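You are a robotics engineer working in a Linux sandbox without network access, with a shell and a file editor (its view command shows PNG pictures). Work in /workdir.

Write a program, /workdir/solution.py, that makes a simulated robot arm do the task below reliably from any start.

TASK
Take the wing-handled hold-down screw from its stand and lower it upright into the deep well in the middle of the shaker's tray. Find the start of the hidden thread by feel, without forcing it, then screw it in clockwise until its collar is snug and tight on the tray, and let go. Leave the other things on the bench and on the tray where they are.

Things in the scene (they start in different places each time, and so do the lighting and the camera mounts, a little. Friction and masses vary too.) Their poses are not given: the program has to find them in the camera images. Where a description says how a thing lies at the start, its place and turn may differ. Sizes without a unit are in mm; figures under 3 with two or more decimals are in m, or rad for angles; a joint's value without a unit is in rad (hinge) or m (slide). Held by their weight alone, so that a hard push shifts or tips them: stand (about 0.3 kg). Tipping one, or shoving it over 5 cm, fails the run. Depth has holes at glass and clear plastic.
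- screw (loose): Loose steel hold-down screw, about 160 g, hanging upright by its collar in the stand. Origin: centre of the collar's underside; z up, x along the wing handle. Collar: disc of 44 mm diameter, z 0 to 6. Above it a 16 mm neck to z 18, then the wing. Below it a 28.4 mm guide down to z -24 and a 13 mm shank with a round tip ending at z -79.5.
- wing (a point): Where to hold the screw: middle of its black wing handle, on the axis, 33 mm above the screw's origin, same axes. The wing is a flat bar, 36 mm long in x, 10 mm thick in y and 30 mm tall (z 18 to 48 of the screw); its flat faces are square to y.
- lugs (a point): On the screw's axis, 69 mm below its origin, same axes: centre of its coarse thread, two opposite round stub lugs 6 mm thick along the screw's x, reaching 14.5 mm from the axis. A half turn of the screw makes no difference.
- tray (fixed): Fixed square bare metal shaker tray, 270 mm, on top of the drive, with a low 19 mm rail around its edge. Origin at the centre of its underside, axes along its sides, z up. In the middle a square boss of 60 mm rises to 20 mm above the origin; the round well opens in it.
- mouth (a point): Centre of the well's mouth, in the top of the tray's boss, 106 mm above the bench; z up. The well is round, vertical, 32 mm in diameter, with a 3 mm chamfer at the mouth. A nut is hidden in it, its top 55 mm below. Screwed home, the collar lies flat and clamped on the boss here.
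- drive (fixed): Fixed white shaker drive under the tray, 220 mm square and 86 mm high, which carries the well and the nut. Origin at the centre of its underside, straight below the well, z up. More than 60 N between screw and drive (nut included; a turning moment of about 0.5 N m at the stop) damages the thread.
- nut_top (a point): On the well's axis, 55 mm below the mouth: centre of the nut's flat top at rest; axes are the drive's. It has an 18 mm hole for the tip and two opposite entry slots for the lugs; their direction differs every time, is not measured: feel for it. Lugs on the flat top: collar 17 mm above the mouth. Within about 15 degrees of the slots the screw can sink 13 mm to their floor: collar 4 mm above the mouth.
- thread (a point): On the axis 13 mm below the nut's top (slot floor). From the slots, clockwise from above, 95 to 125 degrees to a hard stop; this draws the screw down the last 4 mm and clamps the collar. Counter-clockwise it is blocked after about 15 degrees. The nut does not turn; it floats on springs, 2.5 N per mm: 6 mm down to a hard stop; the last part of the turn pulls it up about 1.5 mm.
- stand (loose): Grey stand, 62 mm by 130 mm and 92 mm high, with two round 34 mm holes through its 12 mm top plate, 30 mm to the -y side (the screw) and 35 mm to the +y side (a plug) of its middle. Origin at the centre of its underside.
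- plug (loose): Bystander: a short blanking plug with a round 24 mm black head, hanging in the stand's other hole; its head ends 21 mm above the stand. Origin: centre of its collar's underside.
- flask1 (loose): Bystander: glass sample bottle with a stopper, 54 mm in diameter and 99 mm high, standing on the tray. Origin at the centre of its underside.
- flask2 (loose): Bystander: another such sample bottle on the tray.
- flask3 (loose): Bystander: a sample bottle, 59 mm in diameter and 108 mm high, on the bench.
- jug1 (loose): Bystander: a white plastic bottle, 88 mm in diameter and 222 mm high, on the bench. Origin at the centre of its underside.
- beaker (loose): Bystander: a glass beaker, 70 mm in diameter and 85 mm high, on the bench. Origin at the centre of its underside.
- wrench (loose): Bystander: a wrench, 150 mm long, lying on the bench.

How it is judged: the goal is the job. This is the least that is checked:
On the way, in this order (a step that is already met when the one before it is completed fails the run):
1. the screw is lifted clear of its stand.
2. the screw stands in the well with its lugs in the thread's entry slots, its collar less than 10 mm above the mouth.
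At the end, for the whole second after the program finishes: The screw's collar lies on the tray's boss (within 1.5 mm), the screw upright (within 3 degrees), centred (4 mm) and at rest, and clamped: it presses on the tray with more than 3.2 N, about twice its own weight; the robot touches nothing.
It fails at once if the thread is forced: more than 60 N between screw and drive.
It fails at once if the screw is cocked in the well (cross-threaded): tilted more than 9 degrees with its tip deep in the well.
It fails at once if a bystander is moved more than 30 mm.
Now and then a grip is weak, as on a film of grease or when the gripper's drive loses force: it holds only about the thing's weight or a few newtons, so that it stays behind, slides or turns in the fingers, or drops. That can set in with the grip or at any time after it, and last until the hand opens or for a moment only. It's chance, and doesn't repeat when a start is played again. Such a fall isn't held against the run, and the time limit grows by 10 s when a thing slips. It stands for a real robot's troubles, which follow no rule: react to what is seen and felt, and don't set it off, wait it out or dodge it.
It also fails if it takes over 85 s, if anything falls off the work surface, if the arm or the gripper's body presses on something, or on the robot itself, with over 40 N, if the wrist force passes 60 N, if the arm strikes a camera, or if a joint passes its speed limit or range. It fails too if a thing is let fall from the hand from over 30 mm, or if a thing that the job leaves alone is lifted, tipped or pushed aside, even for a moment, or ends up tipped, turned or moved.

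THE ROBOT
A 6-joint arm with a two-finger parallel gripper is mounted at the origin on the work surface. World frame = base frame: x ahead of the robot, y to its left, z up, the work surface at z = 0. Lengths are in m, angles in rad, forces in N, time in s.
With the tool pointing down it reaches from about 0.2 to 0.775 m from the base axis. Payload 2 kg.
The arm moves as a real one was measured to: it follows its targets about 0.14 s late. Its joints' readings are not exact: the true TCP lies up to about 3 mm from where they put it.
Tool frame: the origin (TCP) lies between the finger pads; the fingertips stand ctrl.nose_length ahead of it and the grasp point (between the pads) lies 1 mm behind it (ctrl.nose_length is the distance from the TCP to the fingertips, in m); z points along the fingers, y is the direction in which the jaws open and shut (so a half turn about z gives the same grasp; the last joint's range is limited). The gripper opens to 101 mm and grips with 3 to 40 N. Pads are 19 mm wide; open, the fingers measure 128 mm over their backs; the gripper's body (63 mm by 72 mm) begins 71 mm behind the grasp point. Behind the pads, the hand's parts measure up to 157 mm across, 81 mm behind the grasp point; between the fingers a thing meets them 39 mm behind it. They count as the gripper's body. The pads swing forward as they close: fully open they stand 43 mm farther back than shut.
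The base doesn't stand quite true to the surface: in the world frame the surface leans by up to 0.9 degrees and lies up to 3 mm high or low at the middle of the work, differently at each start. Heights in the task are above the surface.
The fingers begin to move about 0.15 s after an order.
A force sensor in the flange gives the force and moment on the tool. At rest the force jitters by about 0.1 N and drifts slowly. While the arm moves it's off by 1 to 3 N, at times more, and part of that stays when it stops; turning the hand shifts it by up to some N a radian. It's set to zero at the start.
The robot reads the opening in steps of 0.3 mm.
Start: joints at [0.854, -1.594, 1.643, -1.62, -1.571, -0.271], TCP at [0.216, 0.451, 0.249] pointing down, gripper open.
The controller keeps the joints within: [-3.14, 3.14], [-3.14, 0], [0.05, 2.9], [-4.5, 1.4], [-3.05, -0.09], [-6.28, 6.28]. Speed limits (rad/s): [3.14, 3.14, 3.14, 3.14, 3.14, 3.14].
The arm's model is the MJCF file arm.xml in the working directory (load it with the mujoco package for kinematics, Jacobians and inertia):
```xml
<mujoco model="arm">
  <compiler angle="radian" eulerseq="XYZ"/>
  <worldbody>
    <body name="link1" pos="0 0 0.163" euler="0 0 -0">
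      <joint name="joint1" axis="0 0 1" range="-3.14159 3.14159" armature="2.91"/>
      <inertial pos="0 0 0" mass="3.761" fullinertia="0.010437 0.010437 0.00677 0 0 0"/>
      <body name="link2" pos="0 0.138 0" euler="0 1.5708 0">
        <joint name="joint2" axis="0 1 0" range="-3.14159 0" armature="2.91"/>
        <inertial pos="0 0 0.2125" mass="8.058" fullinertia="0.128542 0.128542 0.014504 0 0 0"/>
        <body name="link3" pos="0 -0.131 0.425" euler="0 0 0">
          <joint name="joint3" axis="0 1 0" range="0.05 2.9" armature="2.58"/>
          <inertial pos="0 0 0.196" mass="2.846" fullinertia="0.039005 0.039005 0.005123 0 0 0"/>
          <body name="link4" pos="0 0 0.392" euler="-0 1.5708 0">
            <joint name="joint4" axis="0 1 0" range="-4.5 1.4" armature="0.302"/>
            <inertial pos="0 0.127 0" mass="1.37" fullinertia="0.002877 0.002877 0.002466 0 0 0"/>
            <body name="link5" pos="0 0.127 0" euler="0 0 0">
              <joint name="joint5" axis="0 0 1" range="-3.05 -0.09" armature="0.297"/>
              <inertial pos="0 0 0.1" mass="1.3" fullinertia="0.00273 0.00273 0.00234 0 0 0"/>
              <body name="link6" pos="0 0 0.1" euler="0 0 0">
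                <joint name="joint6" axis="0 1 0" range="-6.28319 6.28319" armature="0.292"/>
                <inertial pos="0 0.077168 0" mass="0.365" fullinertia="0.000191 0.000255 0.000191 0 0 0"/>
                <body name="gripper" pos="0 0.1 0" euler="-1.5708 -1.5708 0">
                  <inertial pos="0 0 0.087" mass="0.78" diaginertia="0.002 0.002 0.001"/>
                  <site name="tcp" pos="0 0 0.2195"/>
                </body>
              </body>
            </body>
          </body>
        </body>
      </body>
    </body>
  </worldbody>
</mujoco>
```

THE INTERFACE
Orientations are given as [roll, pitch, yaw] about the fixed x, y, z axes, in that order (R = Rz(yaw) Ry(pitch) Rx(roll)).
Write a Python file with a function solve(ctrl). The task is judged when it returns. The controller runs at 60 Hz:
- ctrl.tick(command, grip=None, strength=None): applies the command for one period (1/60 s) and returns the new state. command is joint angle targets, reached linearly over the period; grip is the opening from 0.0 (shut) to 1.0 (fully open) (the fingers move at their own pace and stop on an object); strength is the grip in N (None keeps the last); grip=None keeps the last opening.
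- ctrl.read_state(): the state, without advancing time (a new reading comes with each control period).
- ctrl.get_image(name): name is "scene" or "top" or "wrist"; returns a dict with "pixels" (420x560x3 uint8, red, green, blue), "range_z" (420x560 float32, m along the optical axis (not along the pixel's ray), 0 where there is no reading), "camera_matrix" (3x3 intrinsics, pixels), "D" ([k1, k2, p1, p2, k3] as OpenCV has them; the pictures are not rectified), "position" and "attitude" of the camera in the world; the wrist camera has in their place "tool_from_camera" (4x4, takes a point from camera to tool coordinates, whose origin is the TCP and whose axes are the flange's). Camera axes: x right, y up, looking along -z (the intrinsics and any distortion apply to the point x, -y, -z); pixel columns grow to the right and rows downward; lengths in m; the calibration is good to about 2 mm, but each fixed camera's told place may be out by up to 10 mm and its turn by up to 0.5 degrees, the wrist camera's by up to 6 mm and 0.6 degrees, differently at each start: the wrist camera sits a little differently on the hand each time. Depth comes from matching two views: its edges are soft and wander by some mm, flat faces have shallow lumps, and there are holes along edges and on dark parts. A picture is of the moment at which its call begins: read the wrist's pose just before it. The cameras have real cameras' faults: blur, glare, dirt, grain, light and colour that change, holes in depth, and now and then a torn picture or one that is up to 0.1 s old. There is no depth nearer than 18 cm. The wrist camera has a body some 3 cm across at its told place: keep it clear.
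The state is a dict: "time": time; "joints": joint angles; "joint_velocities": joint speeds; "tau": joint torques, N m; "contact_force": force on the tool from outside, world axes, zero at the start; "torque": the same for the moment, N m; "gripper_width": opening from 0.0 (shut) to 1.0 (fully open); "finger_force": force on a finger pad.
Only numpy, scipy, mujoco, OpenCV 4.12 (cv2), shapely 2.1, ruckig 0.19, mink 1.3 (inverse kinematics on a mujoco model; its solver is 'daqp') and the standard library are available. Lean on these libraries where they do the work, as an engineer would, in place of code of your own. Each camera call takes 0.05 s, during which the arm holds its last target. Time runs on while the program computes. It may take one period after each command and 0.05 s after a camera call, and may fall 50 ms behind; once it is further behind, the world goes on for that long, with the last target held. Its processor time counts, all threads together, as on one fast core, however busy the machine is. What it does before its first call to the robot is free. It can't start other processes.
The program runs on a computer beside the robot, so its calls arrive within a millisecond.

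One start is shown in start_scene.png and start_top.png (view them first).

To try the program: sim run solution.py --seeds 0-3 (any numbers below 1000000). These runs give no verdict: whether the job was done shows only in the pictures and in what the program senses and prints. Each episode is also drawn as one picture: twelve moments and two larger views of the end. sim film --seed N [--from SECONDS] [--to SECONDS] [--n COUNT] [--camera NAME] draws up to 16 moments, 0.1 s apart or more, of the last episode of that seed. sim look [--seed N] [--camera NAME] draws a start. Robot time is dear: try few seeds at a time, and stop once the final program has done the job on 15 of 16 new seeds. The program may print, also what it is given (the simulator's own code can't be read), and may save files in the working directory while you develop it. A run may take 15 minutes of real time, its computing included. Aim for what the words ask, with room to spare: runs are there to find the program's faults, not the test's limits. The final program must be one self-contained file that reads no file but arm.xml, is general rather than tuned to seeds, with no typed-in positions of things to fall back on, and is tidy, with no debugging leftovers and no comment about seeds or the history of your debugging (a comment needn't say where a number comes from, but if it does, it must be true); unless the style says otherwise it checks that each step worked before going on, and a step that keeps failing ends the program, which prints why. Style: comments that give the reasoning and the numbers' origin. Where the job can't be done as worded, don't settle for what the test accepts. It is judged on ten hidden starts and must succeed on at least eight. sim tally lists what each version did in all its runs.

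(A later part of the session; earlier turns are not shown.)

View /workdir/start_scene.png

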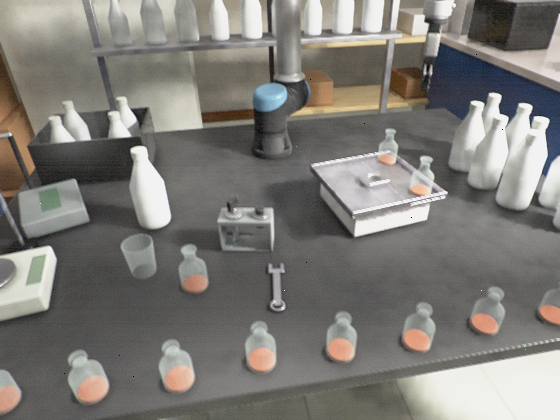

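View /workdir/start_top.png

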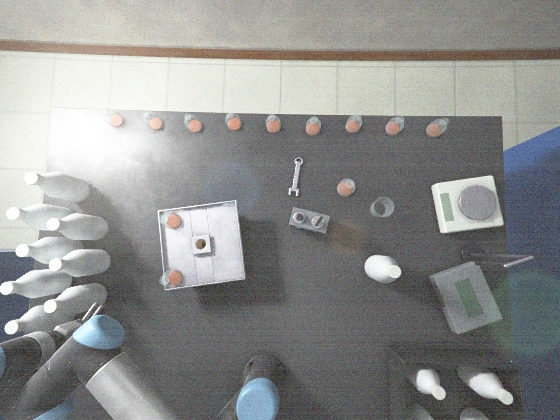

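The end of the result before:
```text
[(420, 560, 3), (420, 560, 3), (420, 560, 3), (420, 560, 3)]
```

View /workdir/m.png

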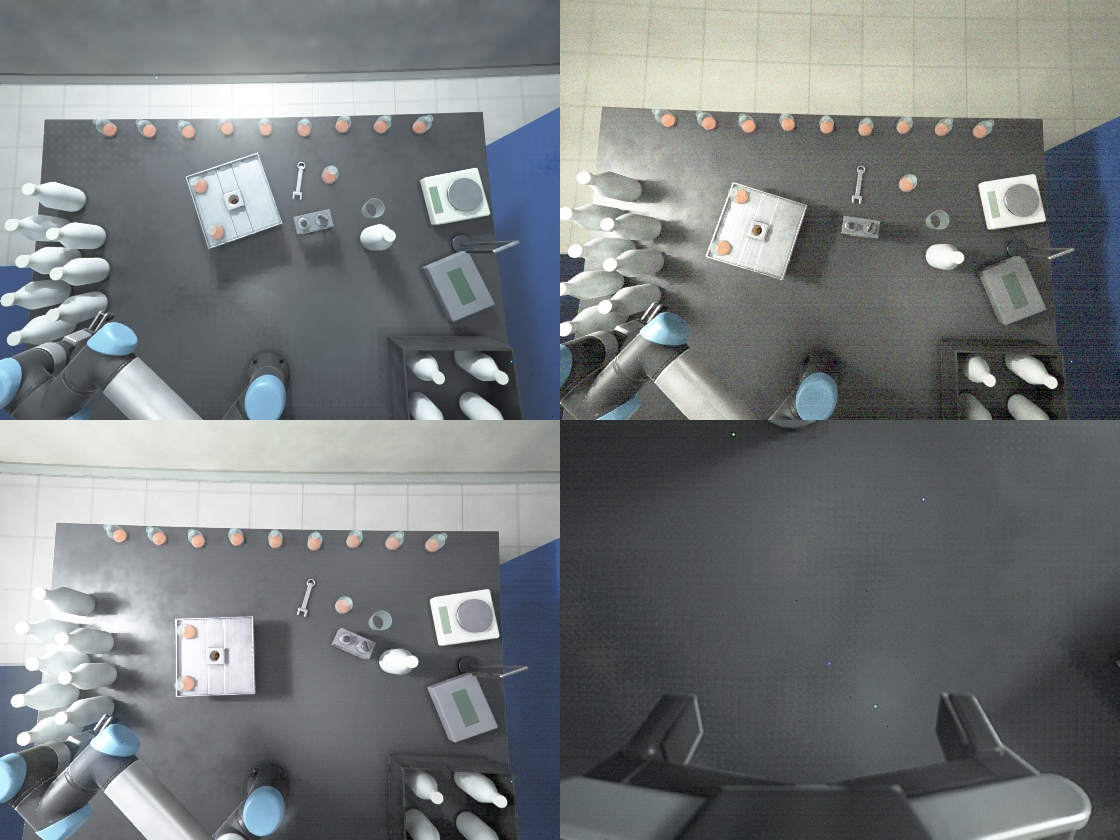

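```bash
cd /workdir; mkdir -p d; cat > grab.py <<'E'
import pickle, numpy as np, time
def solve(ctrl):
    s=ctrl.read_state()
    out={n:ctrl.get_image(n) for n in ("top","scene","wrist")}
    out['top2']=ctrl.get_image('top')
    out['s']=s
    print(s, ctrl.nose_length, [a for a in dir(ctrl) if not a.startswith('_')])
    for n in ("top","scene","wrist"):
        print(n,{k:np.round(v,4).tolist() for k,v in out[n].items() if k not in('pixels','range_z')})
    pickle.dump(out,open(f'd/g_{time.time_ns()}.pkl','wb'))
E
sim run grab.py --seeds 0-3; ls d
```

```text
seed 0: ran (1.5 s)
  peaks (forces smoothed over 0.04 s; joint_speed as a share of its limit): {'wrist_N': 0.03, 'joint_speed': 0.0}
  printed:
    {'time': 0.0, 'joints': array([ 0.85368 , -1.593912,  1.643436, -1.620288, -1.5708  , -0.271356]), 'joint_velocities': array([ 0.001152  , -0.0007269 , -0.00247492, -0.00110641, -0.00175246,
            0.00032338]), 'tau': array([-2.06961614e-02, -2.15335096e+01, -2.25070096e+01, -2.40860008e+00,
           -1.39575143e-02,  5.37378852e-03]), 'contact_force': array([0., 0., 0.]), 'torque': array([-3.23651807e-05, -4.55388432e-04,  2.75469198e-04]), 'finger_force': 0.0, 'gripper_width': 1.0007837301587301} 0.014 ['MotionError', 'get_image', 'nose_length', 'read_state', 'tick']
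    top {'camera_matrix': [[330.4875, 0.0, 285.8], [0.0, 330.4875, 208.625], [0.0, 0.0, 1.0]], 'D': [0.0532, 0.0, 0.0, 0.0, 0.0], 'position': [0.4453, -0.0864, 1.2354], 'attitude': [0.1181, 0.0067, -1.581]}
    scene {'camera_matrix': [[403.4275, 0.0, 281.775], [0.0, 403.2992, 209.2258], [0.0, 0.0, 1.0]], 'D': [0.0076, -0.0499, -0.0001, -0.0005, 0.0331], 'position': [1.3702, -0.1964, 0.6868], 'attitude': [0.9473, -0.0161, 1.4206]}
    wrist {'camera_matrix': [[375.2233, 0.0, 279.5], [0.0, 377.755, 209.5], [0.0, 0.0, 1.0]], 'D': [-0.0654, 0.06, 0.0, 0.0, 0.0], 'tool_from_camera': [[-0.0001, 0.9123, 0.4096, 0.0948], [1.0, -0.0005, 0.0014, 0.0044], [0.0015, 0.4096, -0.9123, -0.1589], [0.0, 0.0, 0.0, 1.0]]}
seed 1: ran (1.5 s)
  peaks (forces smoothed over 0.04 s; joint_speed as a share of its limit): {'wrist_N': 0.02, 'joint_speed': 0.0}
  printed:
    {'time': 0.0, 'joints': array([ 0.853704, -1.593888,  1.6434  , -1.620312, -1.570788, -0.271284]), 'joint_velocities': array([-0.00071147,  0.00047505, -0.00152889, -0.00102871,  0.00286783,
            0.0019613 ]), 'tau': array([-3.22306641e-01, -2.09240056e+01, -2.25387942e+01, -2.43222964e+00,
           -4.52626225e-03,  1.25050129e-02]), 'contact_force': array([0., 0., 0.]), 'torque': array([0.00527821, 0.0035186 , 0.00198889]), 'finger_force': 0.0, 'gripper_width': 1.0007837301587301} 0.014 ['MotionError', 'get_image', 'nose_length', 'read_state', 'tick']
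    top {'camera_matrix': [[330.4875, 0.0, 285.8], [0.0, 330.4875, 208.625], [0.0, 0.0, 1.0]], 'D': [0.0532, 0.0, 0.0, 0.0, 0.0], 'position': [0.4381, -0.063, 1.2523], 'attitude': [0.1155, 0.0048, -1.5908]}
    scene {'camera_matrix': [[403.4275, 0.0, 281.775], [0.0, 403.2992, 209.2258], [0.0, 0.0, 1.0]], 'D': [0.0076, -0.0499, -0.0001, -0.0005, 0.0331], 'position': [1.3824, -0.2104, 0.6331], 'attitude': [0.9851, -0.007, 1.3883]}
    wrist {'camera_matrix': [[375.2233, 0.0, 279.5], [0.0, 377.755, 209.5], [0.0, 0.0, 1.0]], 'D': [-0.0654, 0.06, 0.0, 0.0, 0.0], 'tool_from_camera': [[-0.0001, 0.9123, 0.4096, 0.0948], [1.0, -0.0005, 0.0014, 0.0044], [0.0015, 0.4096, -0.9123, -0.1589], [0.0, 0.0, 0.0, 1.0]]}
seed 2: ran (1.5 s)
  peaks (forces smoothed over 0.04 s; joint_speed as a share of its limit): {'wrist_N': 0.02, 'joint_speed': 0.0}
  printed:
    {'time': 0.0, 'joints': array([ 0.85374 , -1.593888,  1.643424, -1.6203  , -1.570824, -0.271272]), 'joint_velocities': array([-0.00081807, -0.00089661,  0.0008063 ,  0.0006611 ,  0.00074948,
           -0.00187525]), 'tau': array([ 5.44780350e-02, -2.17077343e+01, -2.24979422e+01, -2.40302292e+00,
           -1.14141363e-02, -9.69817225e-03]), 'contact_force': array([0., 0., 0.]), 'torque': array([-8.10265254e-05,  7.66808724e-04,  5.78245437e-04]), 'finger_force': 0.0, 'gripper_width': 1.0007837301587301} 0.014 ['MotionError', 'get_image', 'nose_length', 'read_state', 'tick']
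    top {'camera_matrix': [[330.4875, 0.0, 285.8], [0.0, 330.4875, 208.625], [0.0, 0.0, 1.0]], 'D': [0.0532, 0.0, 0.0, 0.0, 0.0], 'position': [0.4341, -0.0621, 1.2596], 'attitude': [0.1275, -0.0152, -1.557]}
    scene {'camera_matrix': [[403.4275, 0.0, 281.775], [0.0, 403.2992, 209.2258], [0.0, 0.0, 1.0]], 'D': [0.0076, -0.0499, -0.0001, -0.0005, 0.0331], 'position': [1.3863, -0.1882, 0.6675], 'attitude': [0.9502, 0.0051, 1.4306]}
    wrist {'camera_matrix': [[375.2233, 0.0, 279.5], [0.0, 377.755, 209.5], [0.0, 0.0, 1.0]], 'D': [-0.0654, 0.06, 0.0, 0.0, 0.0], 'tool_from_camera': [[-0.0001, 0.9123, 0.4096, 0.0948], [1.0, -0.0005, 0.0014, 0.0044], [0.0015, 0.4096, -0.9123, -0.1589], [0.0, 0.0, 0.0, 1.0]]}
seed 3: ran (1.5 s)
  peaks (forces smoothed over 0.04 s; joint_speed as a share of its limit): {'wrist_N': 0.02, 'joint_speed': 0.0}
  printed:
    {'time': 0.0, 'joints': array([ 0.853716, -1.593888,  1.6434  , -1.6203  , -1.570764, -0.271296]), 'joint_velocities': array([-0.00085708,  0.00130373, -0.0001286 ,  0.00114671, -0.00069246,
           -0.00100823]), 'tau': array([ 3.80200971e-01, -2.18717755e+01, -2.24908566e+01, -2.38196116e+00,
            1.77378955e-02, -1.92586021e-03]), 'contact_force': array([0., 0., 0.]), 'torque': array([-0.00415524,  0.00065083,  0.00316765]), 'finger_force': 0.0, 'gripper_width': 1.0007837301587301} 0.014 ['MotionError', 'get_image', 'nose_length', 'read_state', 'tick']
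    top {'camera_matrix': [[330.4875, 0.0, 285.8], [0.0, 330.4875, 208.625], [0.0, 0.0, 1.0]], 'D': [0.0532, 0.0, 0.0, 0.0, 0.0], 'position': [0.4313, -0.0709, 1.2562], 'attitude': [0.1081, 0.0097, -1.5472]}
    scene {'camera_matrix': [[403.4275, 0.0, 281.775], [0.0, 403.2992, 209.2258], [0.0, 0.0, 1.0]], 'D': [0.0076, -0.0499, -0.0001, -0.0005, 0.0331], 'position': [1.3785, -0.1987, 0.6779], 'attitude': [0.9343, 0.0008, 1.421]}
    wrist {'camera_matrix': [[375.2233, 0.0, 279.5], [0.0, 377.755, 209.5], [0.0, 0.0, 1.0]], 'D': [-0.0654, 0.06, 0.0, 0.0, 0.0], 'tool_from_camera': [[-0.0001, 0.9123, 0.4096, 0.0948], [1.0, -0.0005, 0.0014, 0.0044], [0.0015, 0.4096, -0.9123, -0.1589], [0.0, 0.0, 0.0, 1.0]]}
4 run
g_1799216675342347051.pkl
g_1799216675551004167.pkl
g_1799216676043614694.pkl
g_1799216677733304025.pkl
```

```bash
cd /workdir; cat > lib.py <<'E'
import numpy as np, cv2, pickle, glob
from scipy.spatial.transform import Rotation as Rot
def rays(im):
    u,v=np.meshgrid(np.arange(560.),np.arange(420.))
    p=cv2.undistortPoints(np.stack([u,v],-1).reshape(-1,1,2),np.array(im['camera_matrix']),np.array(im['D'])).reshape(420,560,2)
    return np.dstack([p[...,0],-p[...,1],-np.ones((420,560))])
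def cloud(im,T=None):
    if T is None:
        T=np.eye(4);T[:3,:3]=Rot.from_euler('xyz',im['attitude']).as_matrix();T[:3,3]=im['position']
    P=rays(im)*im['range_z'][...,None]
    P=P@T[:3,:3].T+T[:3,3]
    P[im['range_z']<=0]=np.nan
    return P
def col(z,lo,hi):
    c=cv2.applyColorMap((np.clip(np.nan_to_num((z-lo)/(hi-lo)),0,1)*255).astype(np.uint8),cv2.COLORMAP_TURBO)
    c[np.isnan(z)]=0
    return c
E
python3 -c "
from lib import *
R=[]
for f in sorted(glob.glob('d/g_*')):
    d=pickle.load(open(f,'rb'))
    P=cloud(d['top']);Q=cloud(d['scene'])
    R.append(np.hstack([cv2.resize(col(P[120:320,120:440,2],-.02,.16),None,fx=2.1,fy=2.1,interpolation=0),cv2.resize(col(Q[110:310,120:460,2],-.02,.16),None,fx=2.1,fy=2.1,interpolation=0)]))
cv2.imwrite('m.png',np.vstack(R))"
```

View /workdir/m.png

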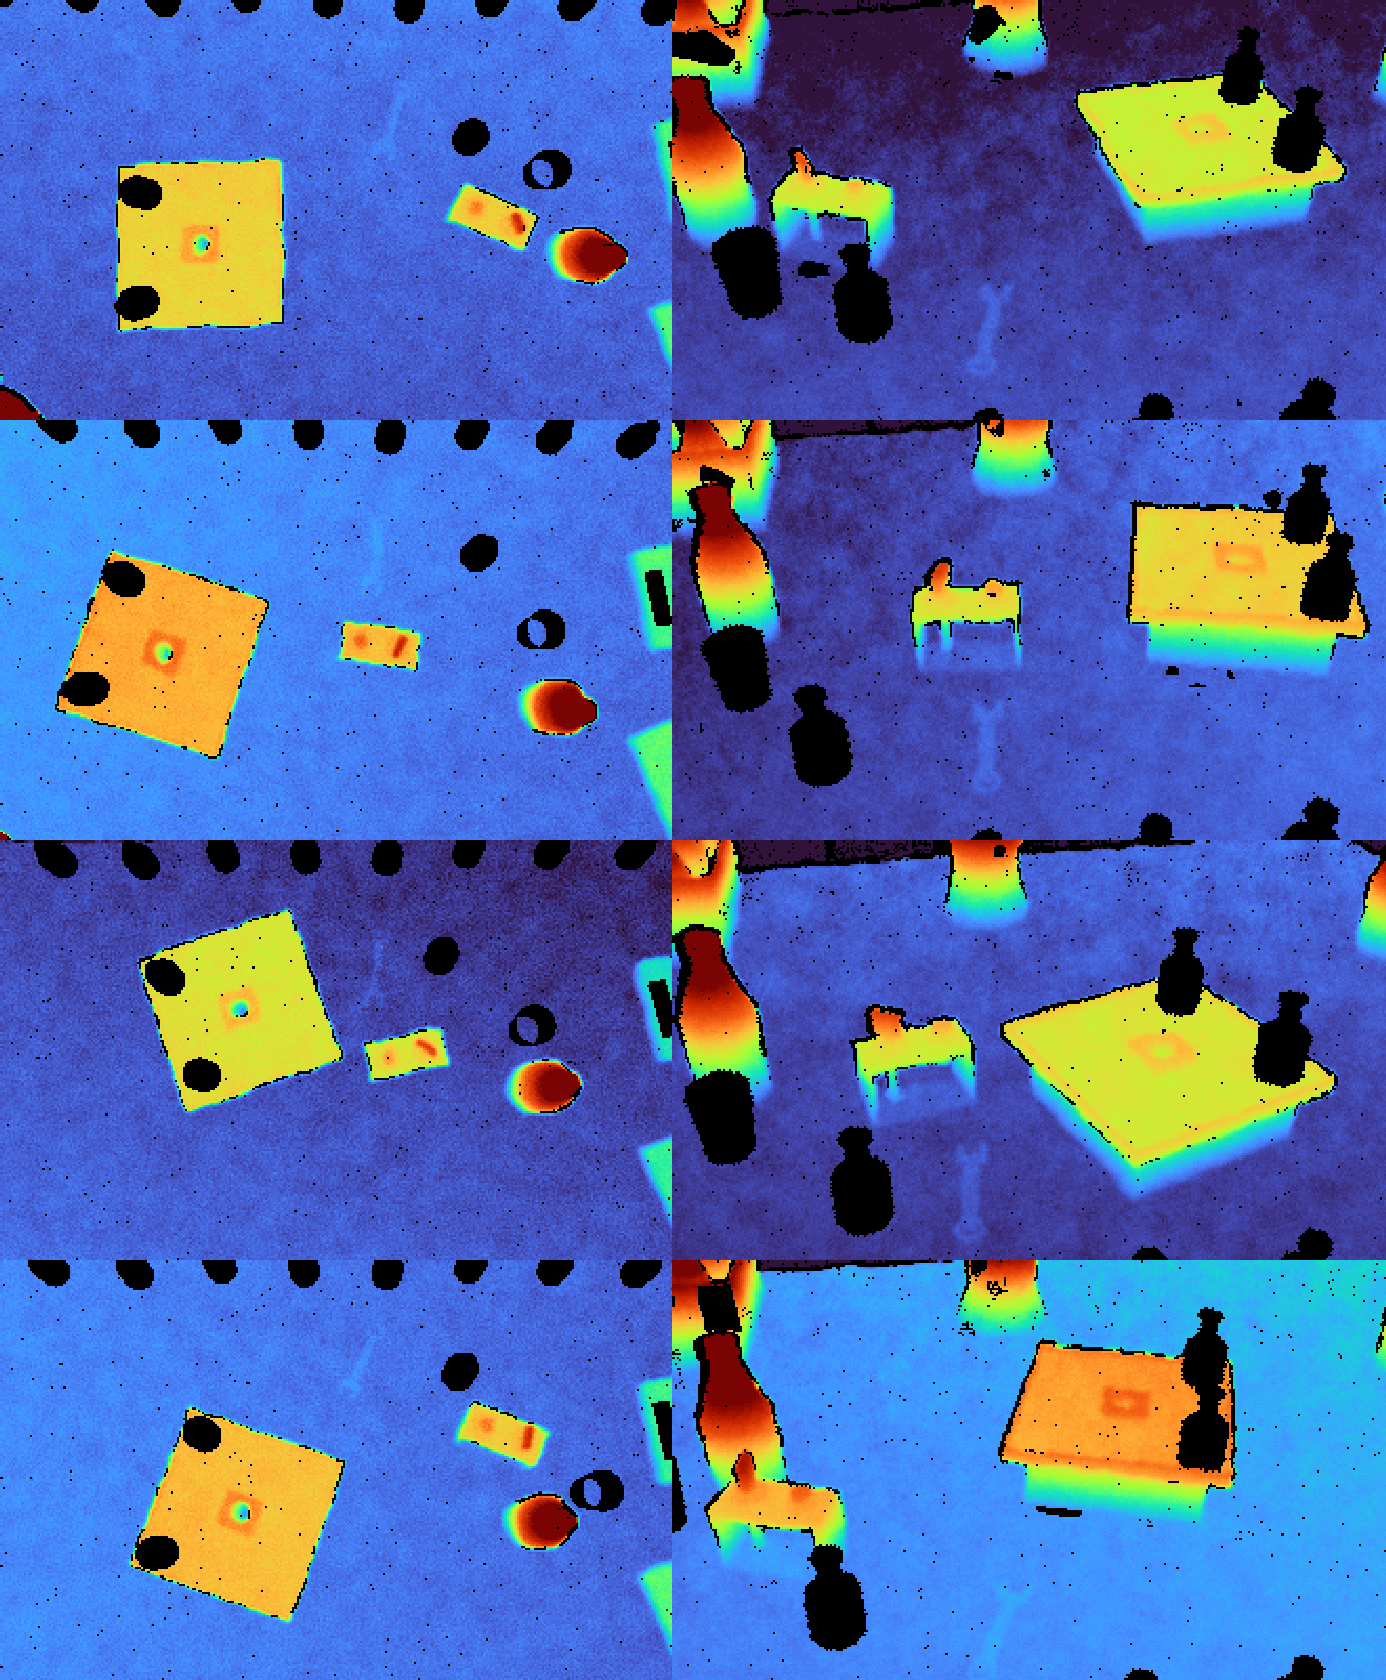

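```bash
cd /workdir; cat > base.py <<'E'
import numpy as np, cv2, mujoco, mink, ruckig
from scipy.spatial.transform import Rotation as Rot
DT=1/60
def down(yaw): return Rot.from_euler('xyz',[np.pi,0,yaw]).as_matrix()
class Arm:
    def __init__(s,ctrl):
        s.m=mujoco.MjModel.from_xml_path('arm.xml'); s.d=mujoco.MjData(s.m)
        s.cfg=mink.Configuration(s.m); s.task=mink.FrameTask('tcp','site',1.,1.)
        s.c=ctrl; s.st=ctrl.read_state(); s.q=np.array(s.st['joints']); s.cfg.update(s.q)
        s.p,R=s.fk(s.q); s.yaw=np.arctan2(R[1,0],R[0,0])
    def fk(s,q):
        s.d.qpos[:]=q; mujoco.mj_kinematics(s.m,s.d)
        return s.d.site_xpos[0].copy(), s.d.site_xmat[0].reshape(3,3).copy()
    def step(s,p,yaw,**k):
        s.p=np.array(p);s.yaw=yaw
        s.task.set_target(mink.SE3.from_rotation_and_translation(mink.SO3.from_matrix(down(yaw)),s.p))
        for _ in range(2):
            s.cfg.integrate_inplace(mink.solve_ik(s.cfg,[s.task],1.,'daqp',1e-9,limits=[]),1.)
        s.q=s.cfg.q; s.st=s.c.tick(s.q,**k)
    def move(s,p,yaw):
        i=ruckig.InputParameter(4); i.current_position=[*s.p,s.yaw]; i.target_position=[*p,yaw]
        i.max_velocity=[.4,.4,.3,2.];i.max_acceleration=[1,1,1,5];i.max_jerk=[6,6,6,30]
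        t=ruckig.Trajectory(4); ruckig.Ruckig(4).calculate(i,t)
        for k in np.arange(DT,t.duration+DT,DT):
            x=t.at_time(min(k,t.duration))[0]; s.step(x[:3],x[3])
    def wait(s,t,**k):
        for _ in range(round(t/DT)): s.step(s.p,s.yaw,**k)
def rays(im):
    u,v=np.meshgrid(np.arange(560.),np.arange(420.))
    p=cv2.undistortPoints(np.stack([u,v],-1).reshape(-1,1,2),np.array(im['camera_matrix']),np.array(im['D'])).reshape(420,560,2)
    return np.dstack([p[...,0],-p[...,1],-np.ones((420,560))])
def coarse(im):
    P=(rays(im)*im['range_z'][...,None])@Rot.from_euler('xyz',im['attitude']).as_matrix().T+im['position']
    ok=im['range_z']>0
    r=np.hypot(P[...,0],P[...,1]); ok&=(r>.18)&(r<.85)
    B=P[ok&(abs(P[...,2])<.04)][::7]
    for tol in (.04,.01,.005):
        c=np.linalg.lstsq(np.c_[B[:,:2],np.ones(len(B))],B[:,2],rcond=None)[0]
        B=B[abs(B[:,2]-B[:,:2]@c[:2]-c[2])<tol]
    h=P[...,2]-P[...,:2]@c[:2]-c[2]
    n,L=cv2.connectedComponents((ok&(h>.075)&(h<.16)).astype(np.uint8))
    o={}
    for k in range(1,n):
        m=L==k
        if m.sum()<200: continue
        cc,sz,a=cv2.minAreaRect(P[m][:,:2].astype(np.float32)); sz=sorted(sz)
        print(np.round(cc,3),np.round(sz,3),m.sum(),np.round(np.median(h[m]),4),np.round(h[m].max(),4))
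        if abs(sz[0]-.27)<.03 and abs(sz[1]-.27)<.03: o['tray']=np.array(cc)
        if abs(sz[0]-.062)<.015 and abs(sz[1]-.13)<.015 and abs(np.median(h[m])-.092)<.008: o['wing']=P[m&(h>.122)][:,:2].mean(0)
    return o
E
cat base.py > look.py; cat >> look.py <<'E'
import pickle,time
def solve(ctrl):
    a=Arm(ctrl); top=ctrl.get_image('top'); o=coarse(top); print(o,a.yaw); V=[]; y0=a.yaw; log=[]
    a.move([*a.p[:2],.3],a.yaw)
    for nm,z,ys in (('tray',.19,(0,1,2,3)),('wing',.21,(3,2,1,0))):
        a.move([*o[nm],.3],y0+(ys[0]-1)*np.pi/2)
        for k in ys:
            a.move([*o[nm],z],y0+(k-1)*np.pi/2); a.wait(.45)
            pr=a.fk(a.st['joints']); V.append((nm,pr,ctrl.get_image('wrist'),a.st))
            print(nm,np.round(pr[0]-a.p,5),np.round(a.st['contact_force'],2),np.round(a.st['torque'],3),np.round(a.q,2))
        a.move([*o[nm],.3],a.yaw)
    pickle.dump((top,o,V),open(f'd/w_{time.time_ns()}.pkl','wb'))
E
python3 -c "
from base import *
import glob,pickle
for f in sorted(glob.glob('d/g_*')): print(coarse(pickle.load(open(f,'rb'))['top']))
"; sim run look.py --seeds 4-6
```

```text
[0.458 0.192] [0.275 0.278] 5380 0.0921 0.1127
[0.493 0.628] [0.075 0.094] 520 0.1279 0.16
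[ 0.514 -0.301] [0.063 0.131] 631 0.0929 0.1421
[ 0.45  -0.444] [0.077 0.092] 383 0.1308 0.16
[0.393 0.656] [0.098 0.181] 1015 0.1293 0.16
[0.307 0.735] [0.079 0.09 ] 624 0.1271 0.16
[0.235 0.661] [0.097 0.198] 1025 0.1299 0.1599
[-0.    -0.619] [0.249 0.373] 3655 0.1217 0.1599
[-0.084 -0.516] [0.058 0.081] 479 0.1233 0.1598
[-0.075 -0.696] [0.049 0.091] 483 0.1185 0.1566
{'tray': array([0.45753041, 0.1918193 ]), 'wing': array([ 0.50132575, -0.32912096])}
[0.504 0.232] [0.275 0.279] 5534 0.092 0.1121
[0.502 0.631] [0.067 0.094] 525 0.1279 0.16
[ 0.521 -0.131] [0.061 0.129] 577 0.0928 0.14
[0.397 0.654] [0.098 0.161] 1084 0.1304 0.1599
[ 0.421 -0.424] [0.086 0.092] 378 0.1319 0.1598
[0.317 0.744] [0.088 0.09 ] 693 0.1242 0.1599
[0.251 0.652] [0.101 0.224] 1150 0.1301 0.16
[ 0.016 -0.612] [0.233 0.378] 3510 0.1217 0.1598
[-0.067 -0.508] [0.05  0.087] 406 0.1181 0.158
[-0.069 -0.696] [0.05  0.105] 402 0.1152 0.1525
{'tray': array([0.50360727, 0.23174363]), 'wing': array([ 0.5166035 , -0.15933541])}
[0.612 0.128] [0.277 0.278] 5142 0.0925 0.1117
[ 0.528 -0.156] [0.062 0.129] 578 0.0937 0.1422
[0.484 0.647] [0.07  0.093] 534 0.128 0.1597
[ 0.469 -0.377] [0.081 0.084] 337 0.1342 0.1599
[0.385 0.667] [0.097 0.162] 1046 0.1296 0.1599
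[0.309 0.716] [0.086 0.129] 664 0.1268 0.1598
[0.22 0.69] [0.093 0.225] 1145 0.1301 0.16
[ 0.001 -0.606] [0.238 0.386] 4154 0.1217 0.1599
[-0.089 -0.505] [0.057 0.094] 460 0.122 0.1599
{'tray': array([0.61161268, 0.12831832]), 'wing': array([ 0.53324845, -0.18528947])}
[ 0.603 -0.338] [0.063 0.133] 641 0.0933 0.1411
[0.475 0.102] [0.275 0.275] 5635 0.0921 0.1094
[0.502 0.635] [0.074 0.1  ] 575 0.128 0.16
[ 0.456 -0.386] [0.078 0.081] 332 0.1324 0.1593
[0.4   0.659] [0.1   0.168] 1160 0.1301 0.16
[0.321 0.736] [0.062 0.088] 696 0.1256 0.1598
[0.247 0.666] [0.097 0.203] 1200 0.1311 0.1599
[ 0.018 -0.61 ] [0.222 0.377] 3670 0.1223 0.16
[-0.068 -0.5  ] [0.041 0.08 ] 352 0.1145 0.1489
[-0.068 -0.686] [0.037 0.088] 335 0.1096 0.14
{'wing': array([ 0.58789599, -0.3640012 ]), 'tray': array([0.4750973 , 0.10235077])}
seed 4: ran (20.3 s)
  peaks (forces smoothed over 0.04 s; joint_speed as a share of its limit): {'wrist_N': 1.57, 'joint_speed': 0.63}
  printed:
    [0.544 0.104] [0.274 0.276] 5171 0.0918 0.111
    [ 0.556 -0.161] [0.062 0.127] 575 0.0932 0.1418
    [0.493 0.634] [0.074 0.093] 525 0.1245 0.16
    [0.395 0.66 ] [0.093 0.169] 1011 0.1305 0.1598
    [ 0.426 -0.426] [0.081 0.09 ] 369 0.1317 0.1596
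    [0.313 0.725] [0.087 0.092] 632 0.1264 0.16
    [0.262 0.616] [0.079 0.088] 544 0.1277 0.1595
    [0.207 0.697] [0.084 0.142] 511 0.1319 0.1597
    [ 0.013 -0.605] [0.215 0.374] 3534 0.1221 0.1598
    [-0.075 -0.498] [0.033 0.077] 280 0.1098 0.141
    {'tray': array([0.54369175, 0.10414927]), 'wing': array([ 0.55693504, -0.1897022 ])} 1.1250276735099514
    tray [ 0.e+00 -0.e+00 -1.e-05] [1.73 4.59 0.56] [ 0.147 -0.041 -0.048] [-0.06 -1.45  1.64 -1.76 -1.57  0.39]
    tray [ 1.e-05  2.e-05 -1.e-05] [1.24 0.9  0.05] [ 0.031 -0.026  0.015] [-0.06 -1.45  1.64 -1.76 -1.57 -1.18]
    tray [ 1.e-05 -1.e-05  0.e+00] [ 5.82 -0.83  0.57] [-0.015 -0.173 -0.02 ] [-0.06 -1.45  1.64 -1.76 -1.57 -2.75]
    tray [-2.e-05  0.e+00 -3.e-05] [5.86 2.76 0.23] [ 0.095 -0.181 -0.069] [-0.06 -1.45  1.64 -1.76 -1.57 -4.32]
    wing [-0.e+00  2.e-05 -2.e-05] [6.3  4.58 0.2 ] [ 0.148 -0.185 -0.074] [-0.56 -1.37  1.5  -1.7  -1.57 -4.82]
    wing [ 0.e+00 -0.e+00 -1.e-05] [ 5.3  -0.22  0.58] [-0.001 -0.166 -0.02 ] [-0.56 -1.37  1.5  -1.7  -1.57 -3.25]
    wing [-3.e-05  1.e-05 -4.e-05] [0.34 0.34 0.26] [ 0.008 -0.013  0.006] [-0.56 -1.37  1.5  -1.7  -1.57 -1.68]
    wing [-2.e-05 -0.e+00  1.e-05] [1.87 4.84 0.53] [ 0.153 -0.045 -0.045] [-0.56 -1.37  1.5  -1.7  -1.57 -0.11]
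seed 5: ran (20.52 s)
  peaks (forces smoothed over 0.04 s; joint_speed as a share of its limit): {'wrist_N': 1.55, 'joint_speed': 0.63}
  printed:
    [0.581 0.109] [0.274 0.276] 5360 0.0919 0.1115
    [ 0.605 -0.232] [0.061 0.132] 595 0.0928 0.1402
    [0.505 0.638] [0.085 0.09 ] 577 0.1288 0.1597
    [ 0.444 -0.415] [0.08  0.087] 367 0.1292 0.16
    [0.395 0.654] [0.096 0.162] 1168 0.1302 0.1599
    [0.32  0.728] [0.078 0.115] 682 0.1257 0.1598
    [0.235 0.67 ] [0.097 0.213] 1159 0.1292 0.1598
    [-0.   -0.61] [0.242 0.379] 4286 0.1212 0.16
    [-0.082 -0.509] [0.057 0.091] 500 0.1234 0.1599
    {'tray': array([0.58115864, 0.10858665]), 'wing': array([ 0.60587882, -0.26274656])} 1.1250516733504068
    tray [-1.e-05  1.e-05 -2.e-05] [ 3.27 -2.48 -0.03] [-0.136 -0.187 -0.107] [-0.04 -1.36  1.53 -1.75 -1.57  0.4 ]
    tray [0.e+00 2.e-05 1.e-05] [0.37 0.01 0.69] [ 0.016  0.005 -0.   ] [-0.04 -1.36  1.53 -1.75 -1.57 -1.17]
    tray [ 1.e-05 -2.e-05  2.e-05] [-1.39 -3.65 -0.52] [-0.208  0.077 -0.071] [-0.04 -1.36  1.53 -1.75 -1.57 -2.74]
    tray [-1.e-05  1.e-05 -1.e-05] [ 1.55 -5.48  0.75] [-0.315 -0.124 -0.229] [-0.04 -1.36  1.53 -1.75 -1.57 -4.31]
    wing [-0.  0. -0.] [ 1.69 -5.48  0.46] [-0.309 -0.122 -0.221] [-0.61 -1.2   1.27 -1.64 -1.57 -4.88]
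    wing [-1.e-05  3.e-05 -1.e-05] [-0.93 -3.2  -0.18] [-0.182  0.07  -0.06 ] [-0.61 -1.2   1.27 -1.64 -1.57 -3.31]
    wing [-0.e+00  2.e-05  2.e-05] [ 0.88 -0.89 -0.13] [-0.045 -0.052  0.047] [-0.61 -1.2   1.27 -1.64 -1.57 -1.74]
    wing [ 0.e+00  1.e-05 -1.e-05] [ 3.57 -2.38  0.23] [-0.137 -0.225 -0.13 ] [-0.61 -1.2   1.27 -1.64 -1.57 -0.17]
seed 6: ran (20.58 s)
  peaks (forces smoothed over 0.04 s; joint_speed as a share of its limit): {'wrist_N': 1.57, 'joint_speed': 0.63}
  printed:
    [0.626 0.019] [0.275 0.275] 5283 0.0919 0.1104
    [ 0.579 -0.287] [0.06  0.134] 615 0.0931 0.1427
    [0.49  0.632] [0.084 0.093] 561 0.1272 0.1599
    [ 0.439 -0.431] [0.079 0.087] 366 0.1304 0.1599
    [0.383 0.655] [0.1   0.179] 1103 0.1301 0.16
    [0.305 0.735] [0.081 0.086] 668 0.127 0.1599
    [0.264 0.616] [0.082 0.102] 600 0.1293 0.1599
    [0.204 0.703] [0.086 0.093] 548 0.1346 0.1595
    [ 0.02  -0.614] [0.221 0.367] 3386 0.1225 0.16
    [-0.07  -0.512] [0.033 0.08 ] 300 0.1093 0.1424
    [-0.068 -0.692] [0.032 0.083] 272 0.1013 0.1328
    {'tray': array([0.62616682, 0.01914923]), 'wing': array([ 0.58047503, -0.31357373])} 1.1249556730986572
    tray [-1.e-05  0.e+00  0.e+00] [ 2.18 -5.46  0.02] [-0.155 -0.064  0.203] [-0.18 -1.27  1.43 -1.72 -1.57  0.26]
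    tray [-2.e-05  3.e-05  0.e+00] [-1.08  0.07  0.41] [-0.009  0.031 -0.033] [-0.18 -1.27  1.43 -1.72 -1.57 -1.31]
    tray [ 1.e-05 -0.e+00 -0.e+00] [-5.66 -2.08  0.85] [-0.045  0.139  0.021] [-0.18 -1.27  1.43 -1.72 -1.57 -2.88]
    tray [0.e+00 1.e-05 1.e-05] [-3.12 -6.96  0.33] [-0.182  0.105  0.206] [-0.18 -1.27  1.43 -1.72 -1.57 -4.45]
    wing [-0.e+00  1.e-05  1.e-05] [-2.71 -7.14  0.89] [-0.179  0.084  0.196] [-0.7  -1.2   1.27 -1.65 -1.57 -4.97]
    wing [-1.e-05 -2.e-05  1.e-05] [-5.22 -1.55  0.88] [-0.026  0.129  0.033] [-0.7  -1.2   1.27 -1.65 -1.57 -3.4 ]
    wing [ 1.e-05 -1.e-05 -0.e+00] [-0.69 -0.34  1.06] [-0.026  0.001 -0.029] [-0.7  -1.2   1.27 -1.65 -1.57 -1.82]
    wing [-0.e+00 -2.e-05  1.e-05] [ 1.1  -4.6   0.31] [-0.126 -0.018  0.162] [-0.7  -1.2   1.27 -1.65 -1.57 -0.25]
seed 4 drawn, picture: /workdir/pics/film_7_4.png
seed 5 drawn, picture: /workdir/pics/film_7_5.png
seed 6 drawn, picture: /workdir/pics/film_7_6.png
3 run
```

```bash
cd /workdir; python3 -c "
from lib import *
for j,f in enumerate(sorted(glob.glob('d/w_*'))):
    top,o,V=pickle.load(open(f,'rb'))
    rows=[]
    for nm in ('tray','wing'):
        A=[];B=[]
        for n,(p,R),im,st in V:
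            if n!=nm: continue
            T=np.eye(4);T[:3,:3]=R;T[:3,3]=p
            P=cloud(im,T@im['tool_from_camera'])
            A.append(im['pixels'][30:370,70:490,::-1]);B.append(col(P[30:370,70:490,2],.07,.15))
        rows+=[np.hstack(A),np.hstack(B)]
    cv2.imwrite(f'm{j}.png',np.vstack(rows))"
```

View /workdir/m0.png

View /workdir/m1.png

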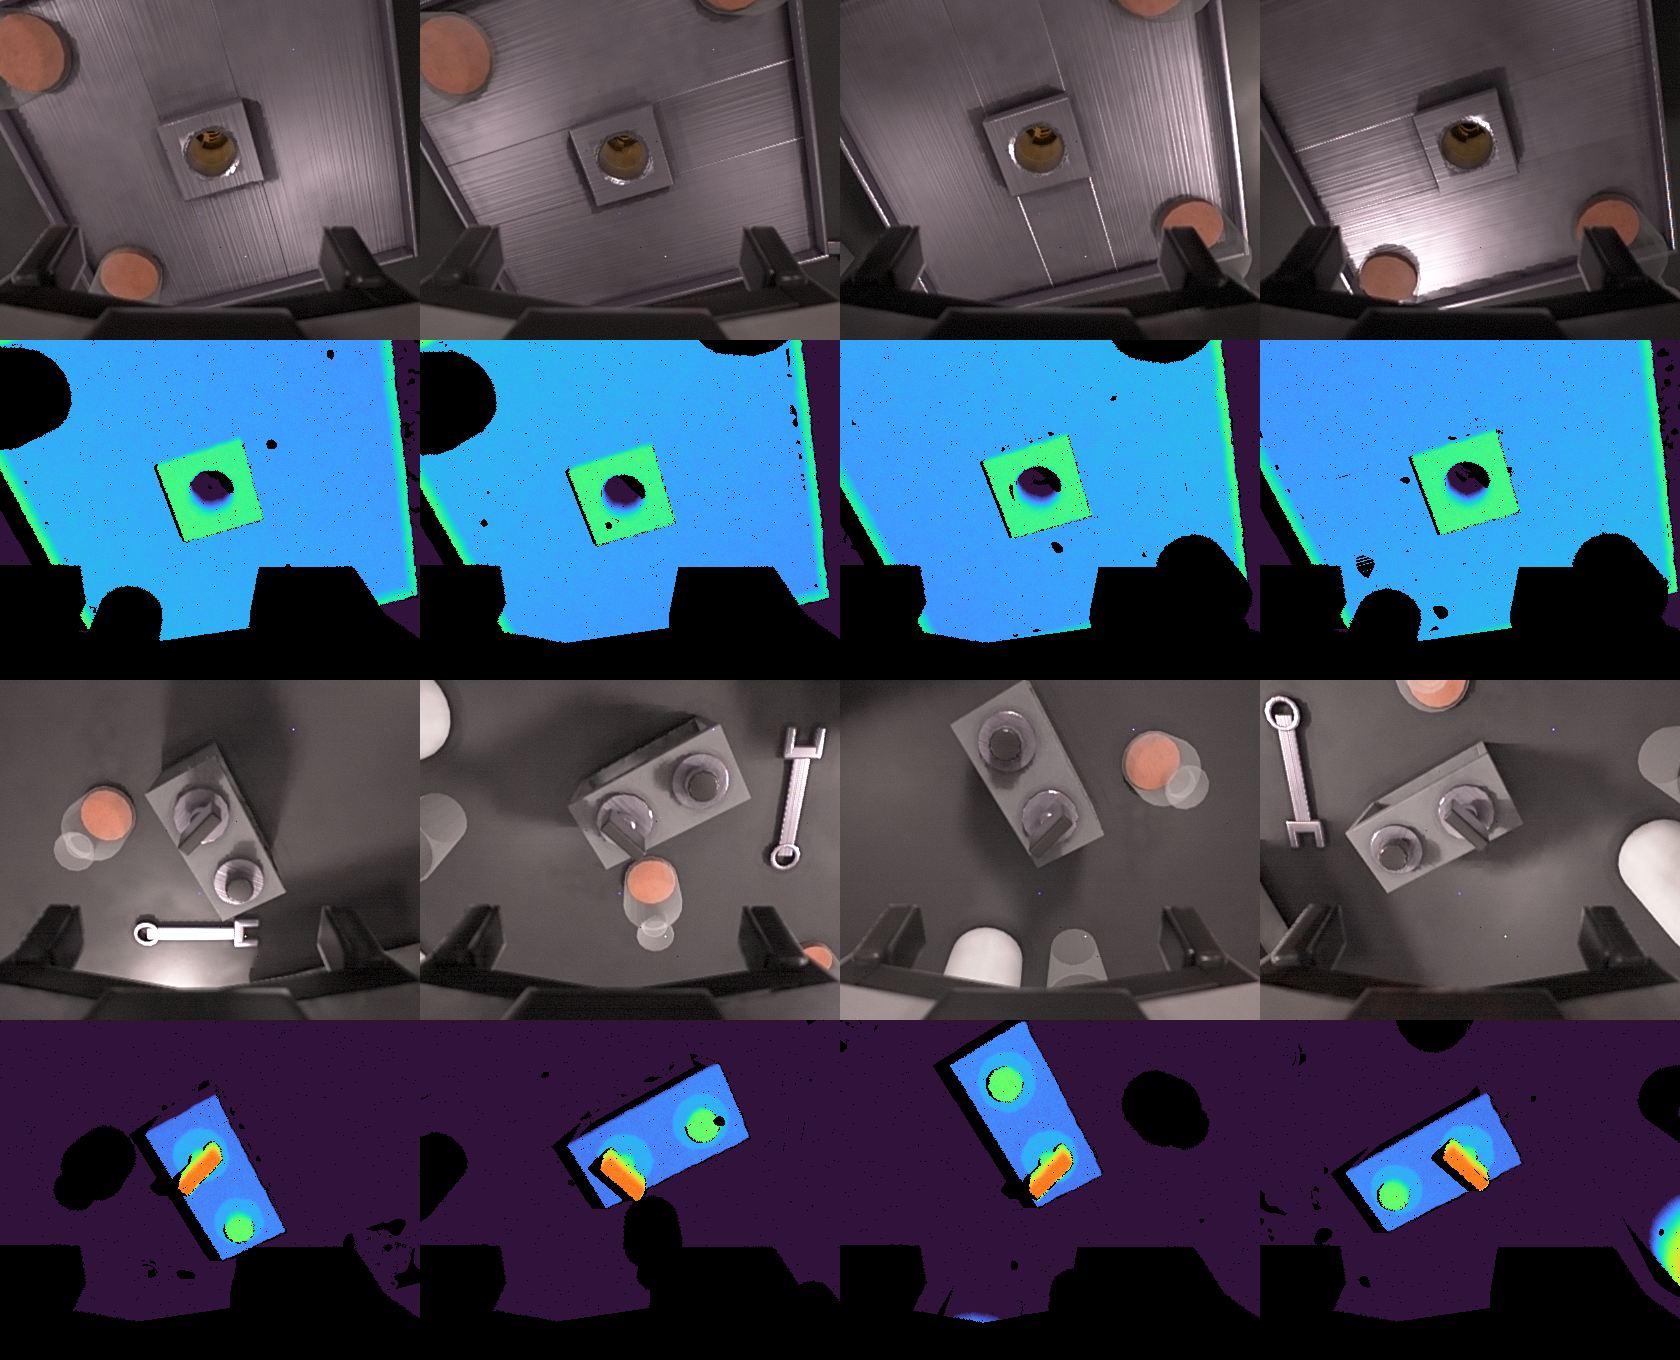

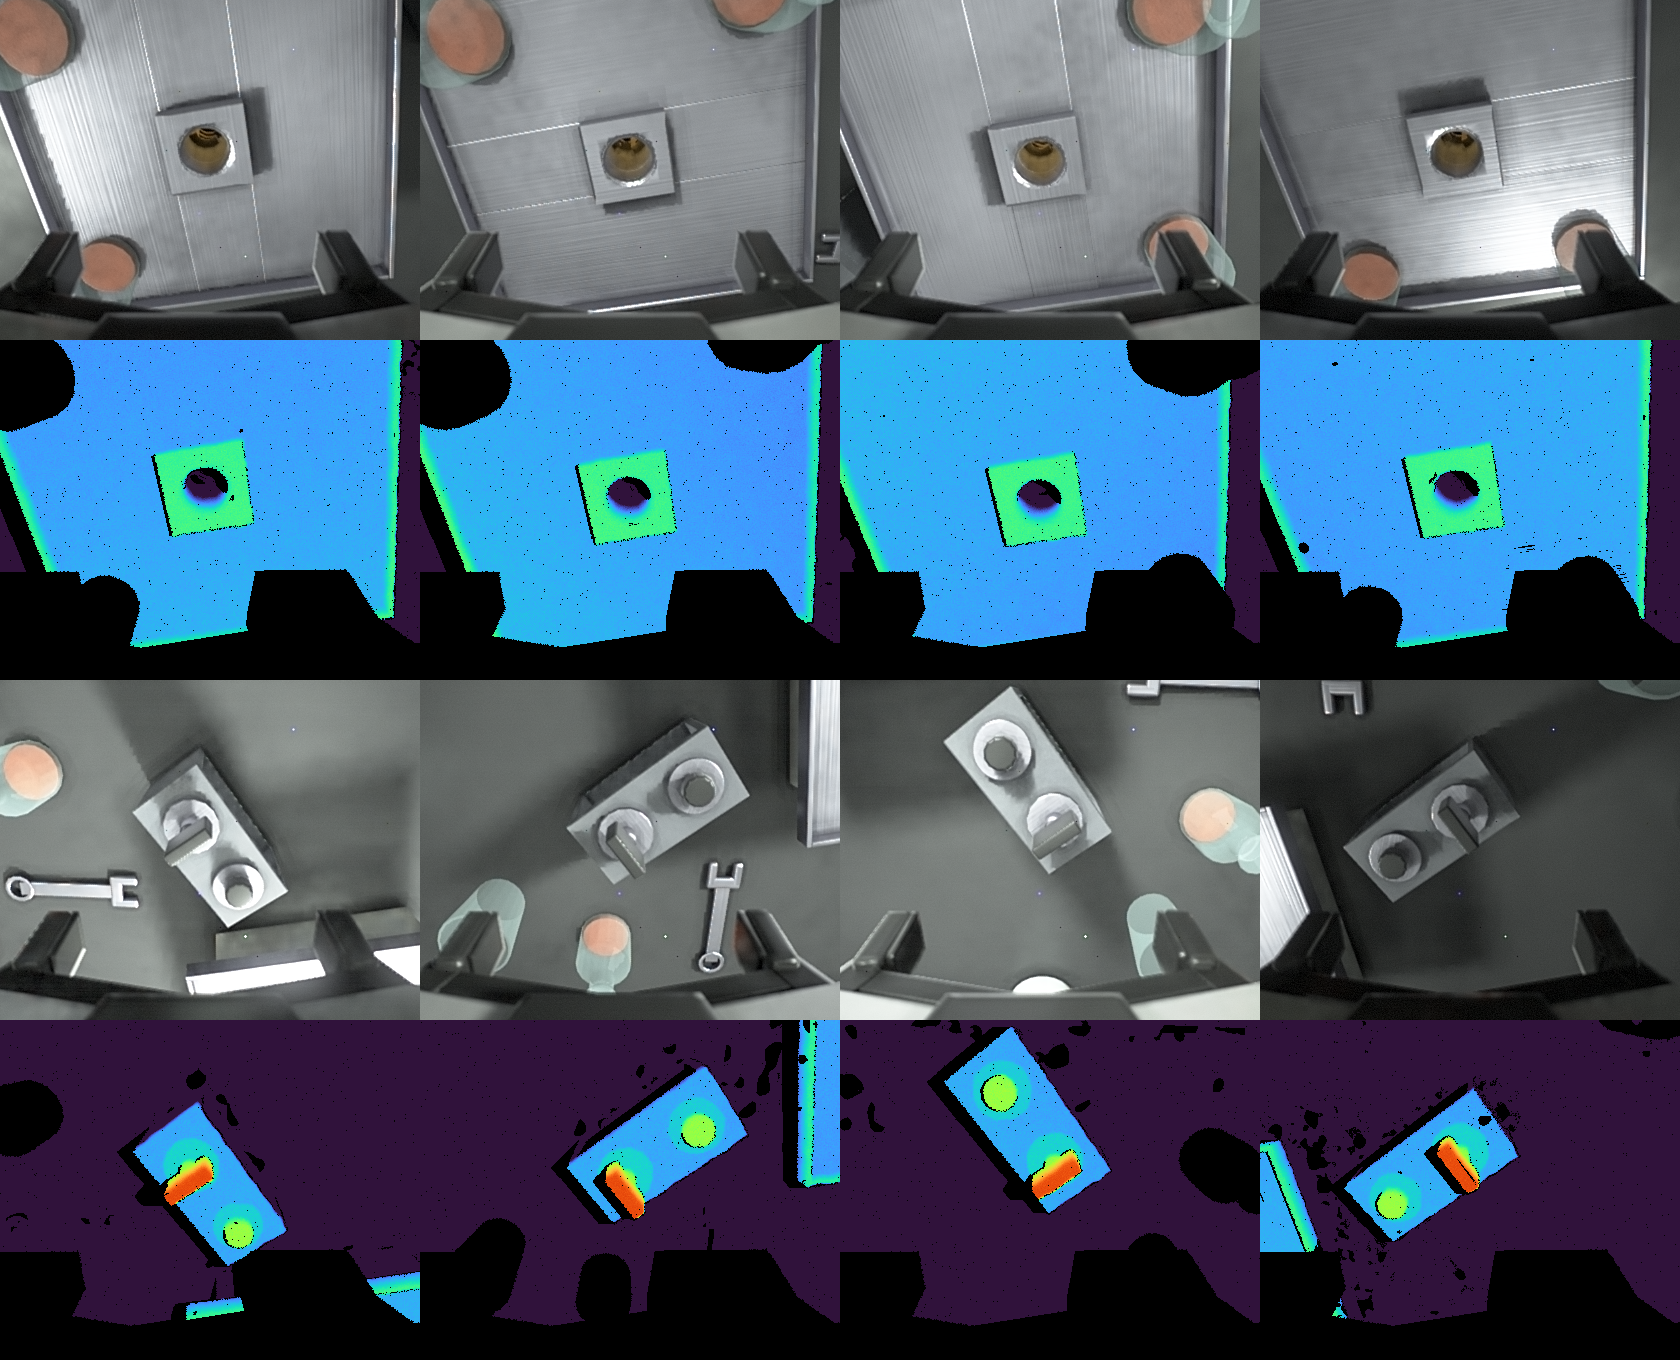

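```bash
cd /workdir; cat > an.py <<'E'
from lib import *
np.set_printoptions(precision=2,suppress=True,linewidth=150)
def plane(B,tols):
    for tol in tols:
        c=np.linalg.lstsq(np.c_[B[:,:2],np.ones(len(B))],B[:,2],rcond=None)[0]
        B=B[abs(B[:,2]-B[:,:2]@c[:2]-c[2])<tol]
    return c
for j,f in enumerate(sorted(glob.glob('d/w_*'))):
    top,o,V=pickle.load(open(f,'rb'))
    for nm in ('tray','wing'):
        E=[]
        for n,(p,R),im,st in V:
            if n!=nm: continue
            T=np.eye(4);T[:3,:3]=R;T[:3,3]=p
            P=cloud(im,T@im['tool_from_camera']);P[...,:2]-=o[nm]
            r=np.hypot(P[...,0],P[...,1]);z=P[...,2]
            if nm=='tray':
                c=plane(P[(r>.06)&(r<.11)&(z>.07)&(z<.115)][::5],(.004,.002,.001))
                h=z-P[...,:2]@c[:2]-c[2]
                m=(r<.065)&(h>.010)&(h<.02)
            else:
                c=np.zeros(3);zt=np.percentile(z[(r<.04)&(z>.122)&(z<.16)],80)
                m=(r<.04)&(abs(z-zt)<.004);h=z
            m=cv2.morphologyEx(m.astype(np.uint8),cv2.MORPH_OPEN,np.ones((3,3)))>0
            cc,sz,a=cv2.minAreaRect(P[m][:,:2].astype(np.float32)*1000)
            if sz[0]<sz[1] and nm=='wing': a+=90;sz=sz[::-1]
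            w,v=np.linalg.eigh(np.cov(P[m][:,:2].T))
            E.append([*cc,np.median(z[m])*1000,*sz,a%(90 if nm=='tray' else 180),*np.degrees(c[:2]),np.median(h[m])*1000,*P[m][:,:2].mean(0)*1000,np.degrees(np.arctan2(v[1,1],v[0,1]))%180])
        E=np.array(E);print(nm);print(E);print(' pairs',(E[0]+E[2])/2,'\n      ',(E[1]+E[3])/2)
E
python3 an.py
```

```text
tray
[[  0.52  -6.18 101.45  60.6   61.88  81.93  -0.25   0.8   13.92   2.93  -6.87 158.26]
 [ -0.67   0.23 101.53  61.51  60.3   81.84  -0.25   0.82  13.89   0.29   2.77  89.27]
 [ -6.79  -0.97 101.55  60.64  62.25  81.98  -0.28   0.83  13.94  -9.15  -0.07 143.06]
 [ -6.13  -7.42 101.53  61.69  60.44  81.68  -0.25   0.81  13.98  -6.49  -9.53  62.47]]
 pairs [ -3.13  -3.57 101.5   60.62  62.06  81.95  -0.27   0.81  13.93  -3.11  -3.47 150.66] 
       [ -3.4   -3.6  101.53  61.6   60.37  81.76  -0.25   0.81  13.93  -3.1   -3.38  75.87]
wing
[[  0.2   -7.21 130.22  36.15  10.16  21.95   0.     0.   130.22  -0.49  -8.02  21.33]
 [ -1.85   0.27 130.25  35.16  10.48  21.5    0.     0.   130.25  -2.76   0.41  21.05]
 [  5.75   1.9  130.33  35.33  10.38  21.31   0.     0.   130.33   6.2    2.79  21.86]
 [  7.34  -5.41 130.23  36.16  10.23  20.49   0.     0.   130.23   8.96  -5.11  20.4 ]]
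 pairs [  2.97  -2.65 130.27  35.74  10.27  21.63   0.     0.   130.27   2.86  -2.62  21.59] 
       [  2.74  -2.57 130.24  35.66  10.36  21.     0.     0.   130.24   3.1   -2.35  20.73]
tray
[[  4.12  -3.26 101.2   60.44  62.12  74.09  -0.78   0.24  13.92   6.54  -4.1  156.14]
 [  2.28  -2.91 101.27  62.22  60.39  73.57  -1.06  -0.14  13.96   3.09  -0.59  71.75]
 [  1.81  -4.75 101.36  60.57  62.4   74.39  -0.68  -0.41  13.95  -0.67  -4.08 172.11]
 [  4.22  -5.21 101.29  62.5   59.94  73.92  -0.42  -0.06  13.95   3.03  -7.65  67.96]]
 pairs [  2.97  -4.   101.28  60.51  62.26  74.24  -0.73  -0.08  13.94   2.94  -4.09 164.12] 
       [  3.25  -4.06 101.28  62.36  60.16  73.75  -0.74  -0.1   13.96   3.06  -4.12  69.85]
wing
[[ 10.26  -4.16 135.69  35.38  10.04   9.43   0.     0.   135.69   9.18  -4.84  10.33]
 [  7.39  -2.52 135.66  35.81  10.06  11.1    0.     0.   135.66   6.2   -2.3   10.2 ]
 [  9.    -0.13 135.45  35.28  10.81  11.14   0.     0.   135.45   9.56   0.92  10.28]
 [ 11.43  -1.01 135.75  35.99   9.72   8.91   0.     0.   135.75  13.15  -1.03   9.14]]
 pairs [  9.63  -2.15 135.57  35.33  10.43  10.28   0.     0.   135.57   9.37  -1.96  10.3 ] 
       [  9.41  -1.76 135.71  35.9    9.89  10.01   0.     0.   135.71   9.68  -1.66   9.67]
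tray
[[  0.48  -0.27 108.76  60.13  62.44  85.91  -0.87   0.59  13.77   2.58  -1.33 178.12]
 [  0.36   0.45 108.72  62.54  60.01  85.83  -1.19   0.19  13.71   1.4    2.82  65.8 ]
 [ -0.42   0.89 108.83  60.05  61.85  85.73  -0.78  -0.12  13.77  -3.18   2.2   18.27]
 [ -0.64  -0.33 108.76  62.32  60.66  85.36  -0.48   0.28  13.73  -1.54  -2.5   63.73]]
 pairs [  0.03   0.31 108.8   60.09  62.15  85.82  -0.83   0.24  13.77  -0.3    0.43  98.19] 
       [ -0.14   0.06 108.74  62.43  60.34  85.6   -0.83   0.23  13.72  -0.07   0.16  64.77]
wing
[[  1.72  -0.85 142.36  35.79  10.21  32.27   0.     0.   142.36   0.9   -2.11  32.14]
 [  1.34   1.5  142.42  35.76  10.46  33.27   0.     0.   142.42   0.45   1.53  33.41]
 [  3.43   1.57 142.32  36.85  10.59  33.22   0.     0.   142.32   4.23   2.62  32.97]
 [  4.21  -0.47 142.37  35.22  10.78  30.38   0.     0.   142.37   5.08  -0.49  32.61]]
 pairs [  2.58   0.36 142.34  36.32  10.4   32.74   0.     0.   142.34   2.56   0.26  32.56] 
       [  2.78   0.51 142.39  35.49  10.62  31.83   0.     0.   142.39   2.77   0.52  33.01]
```

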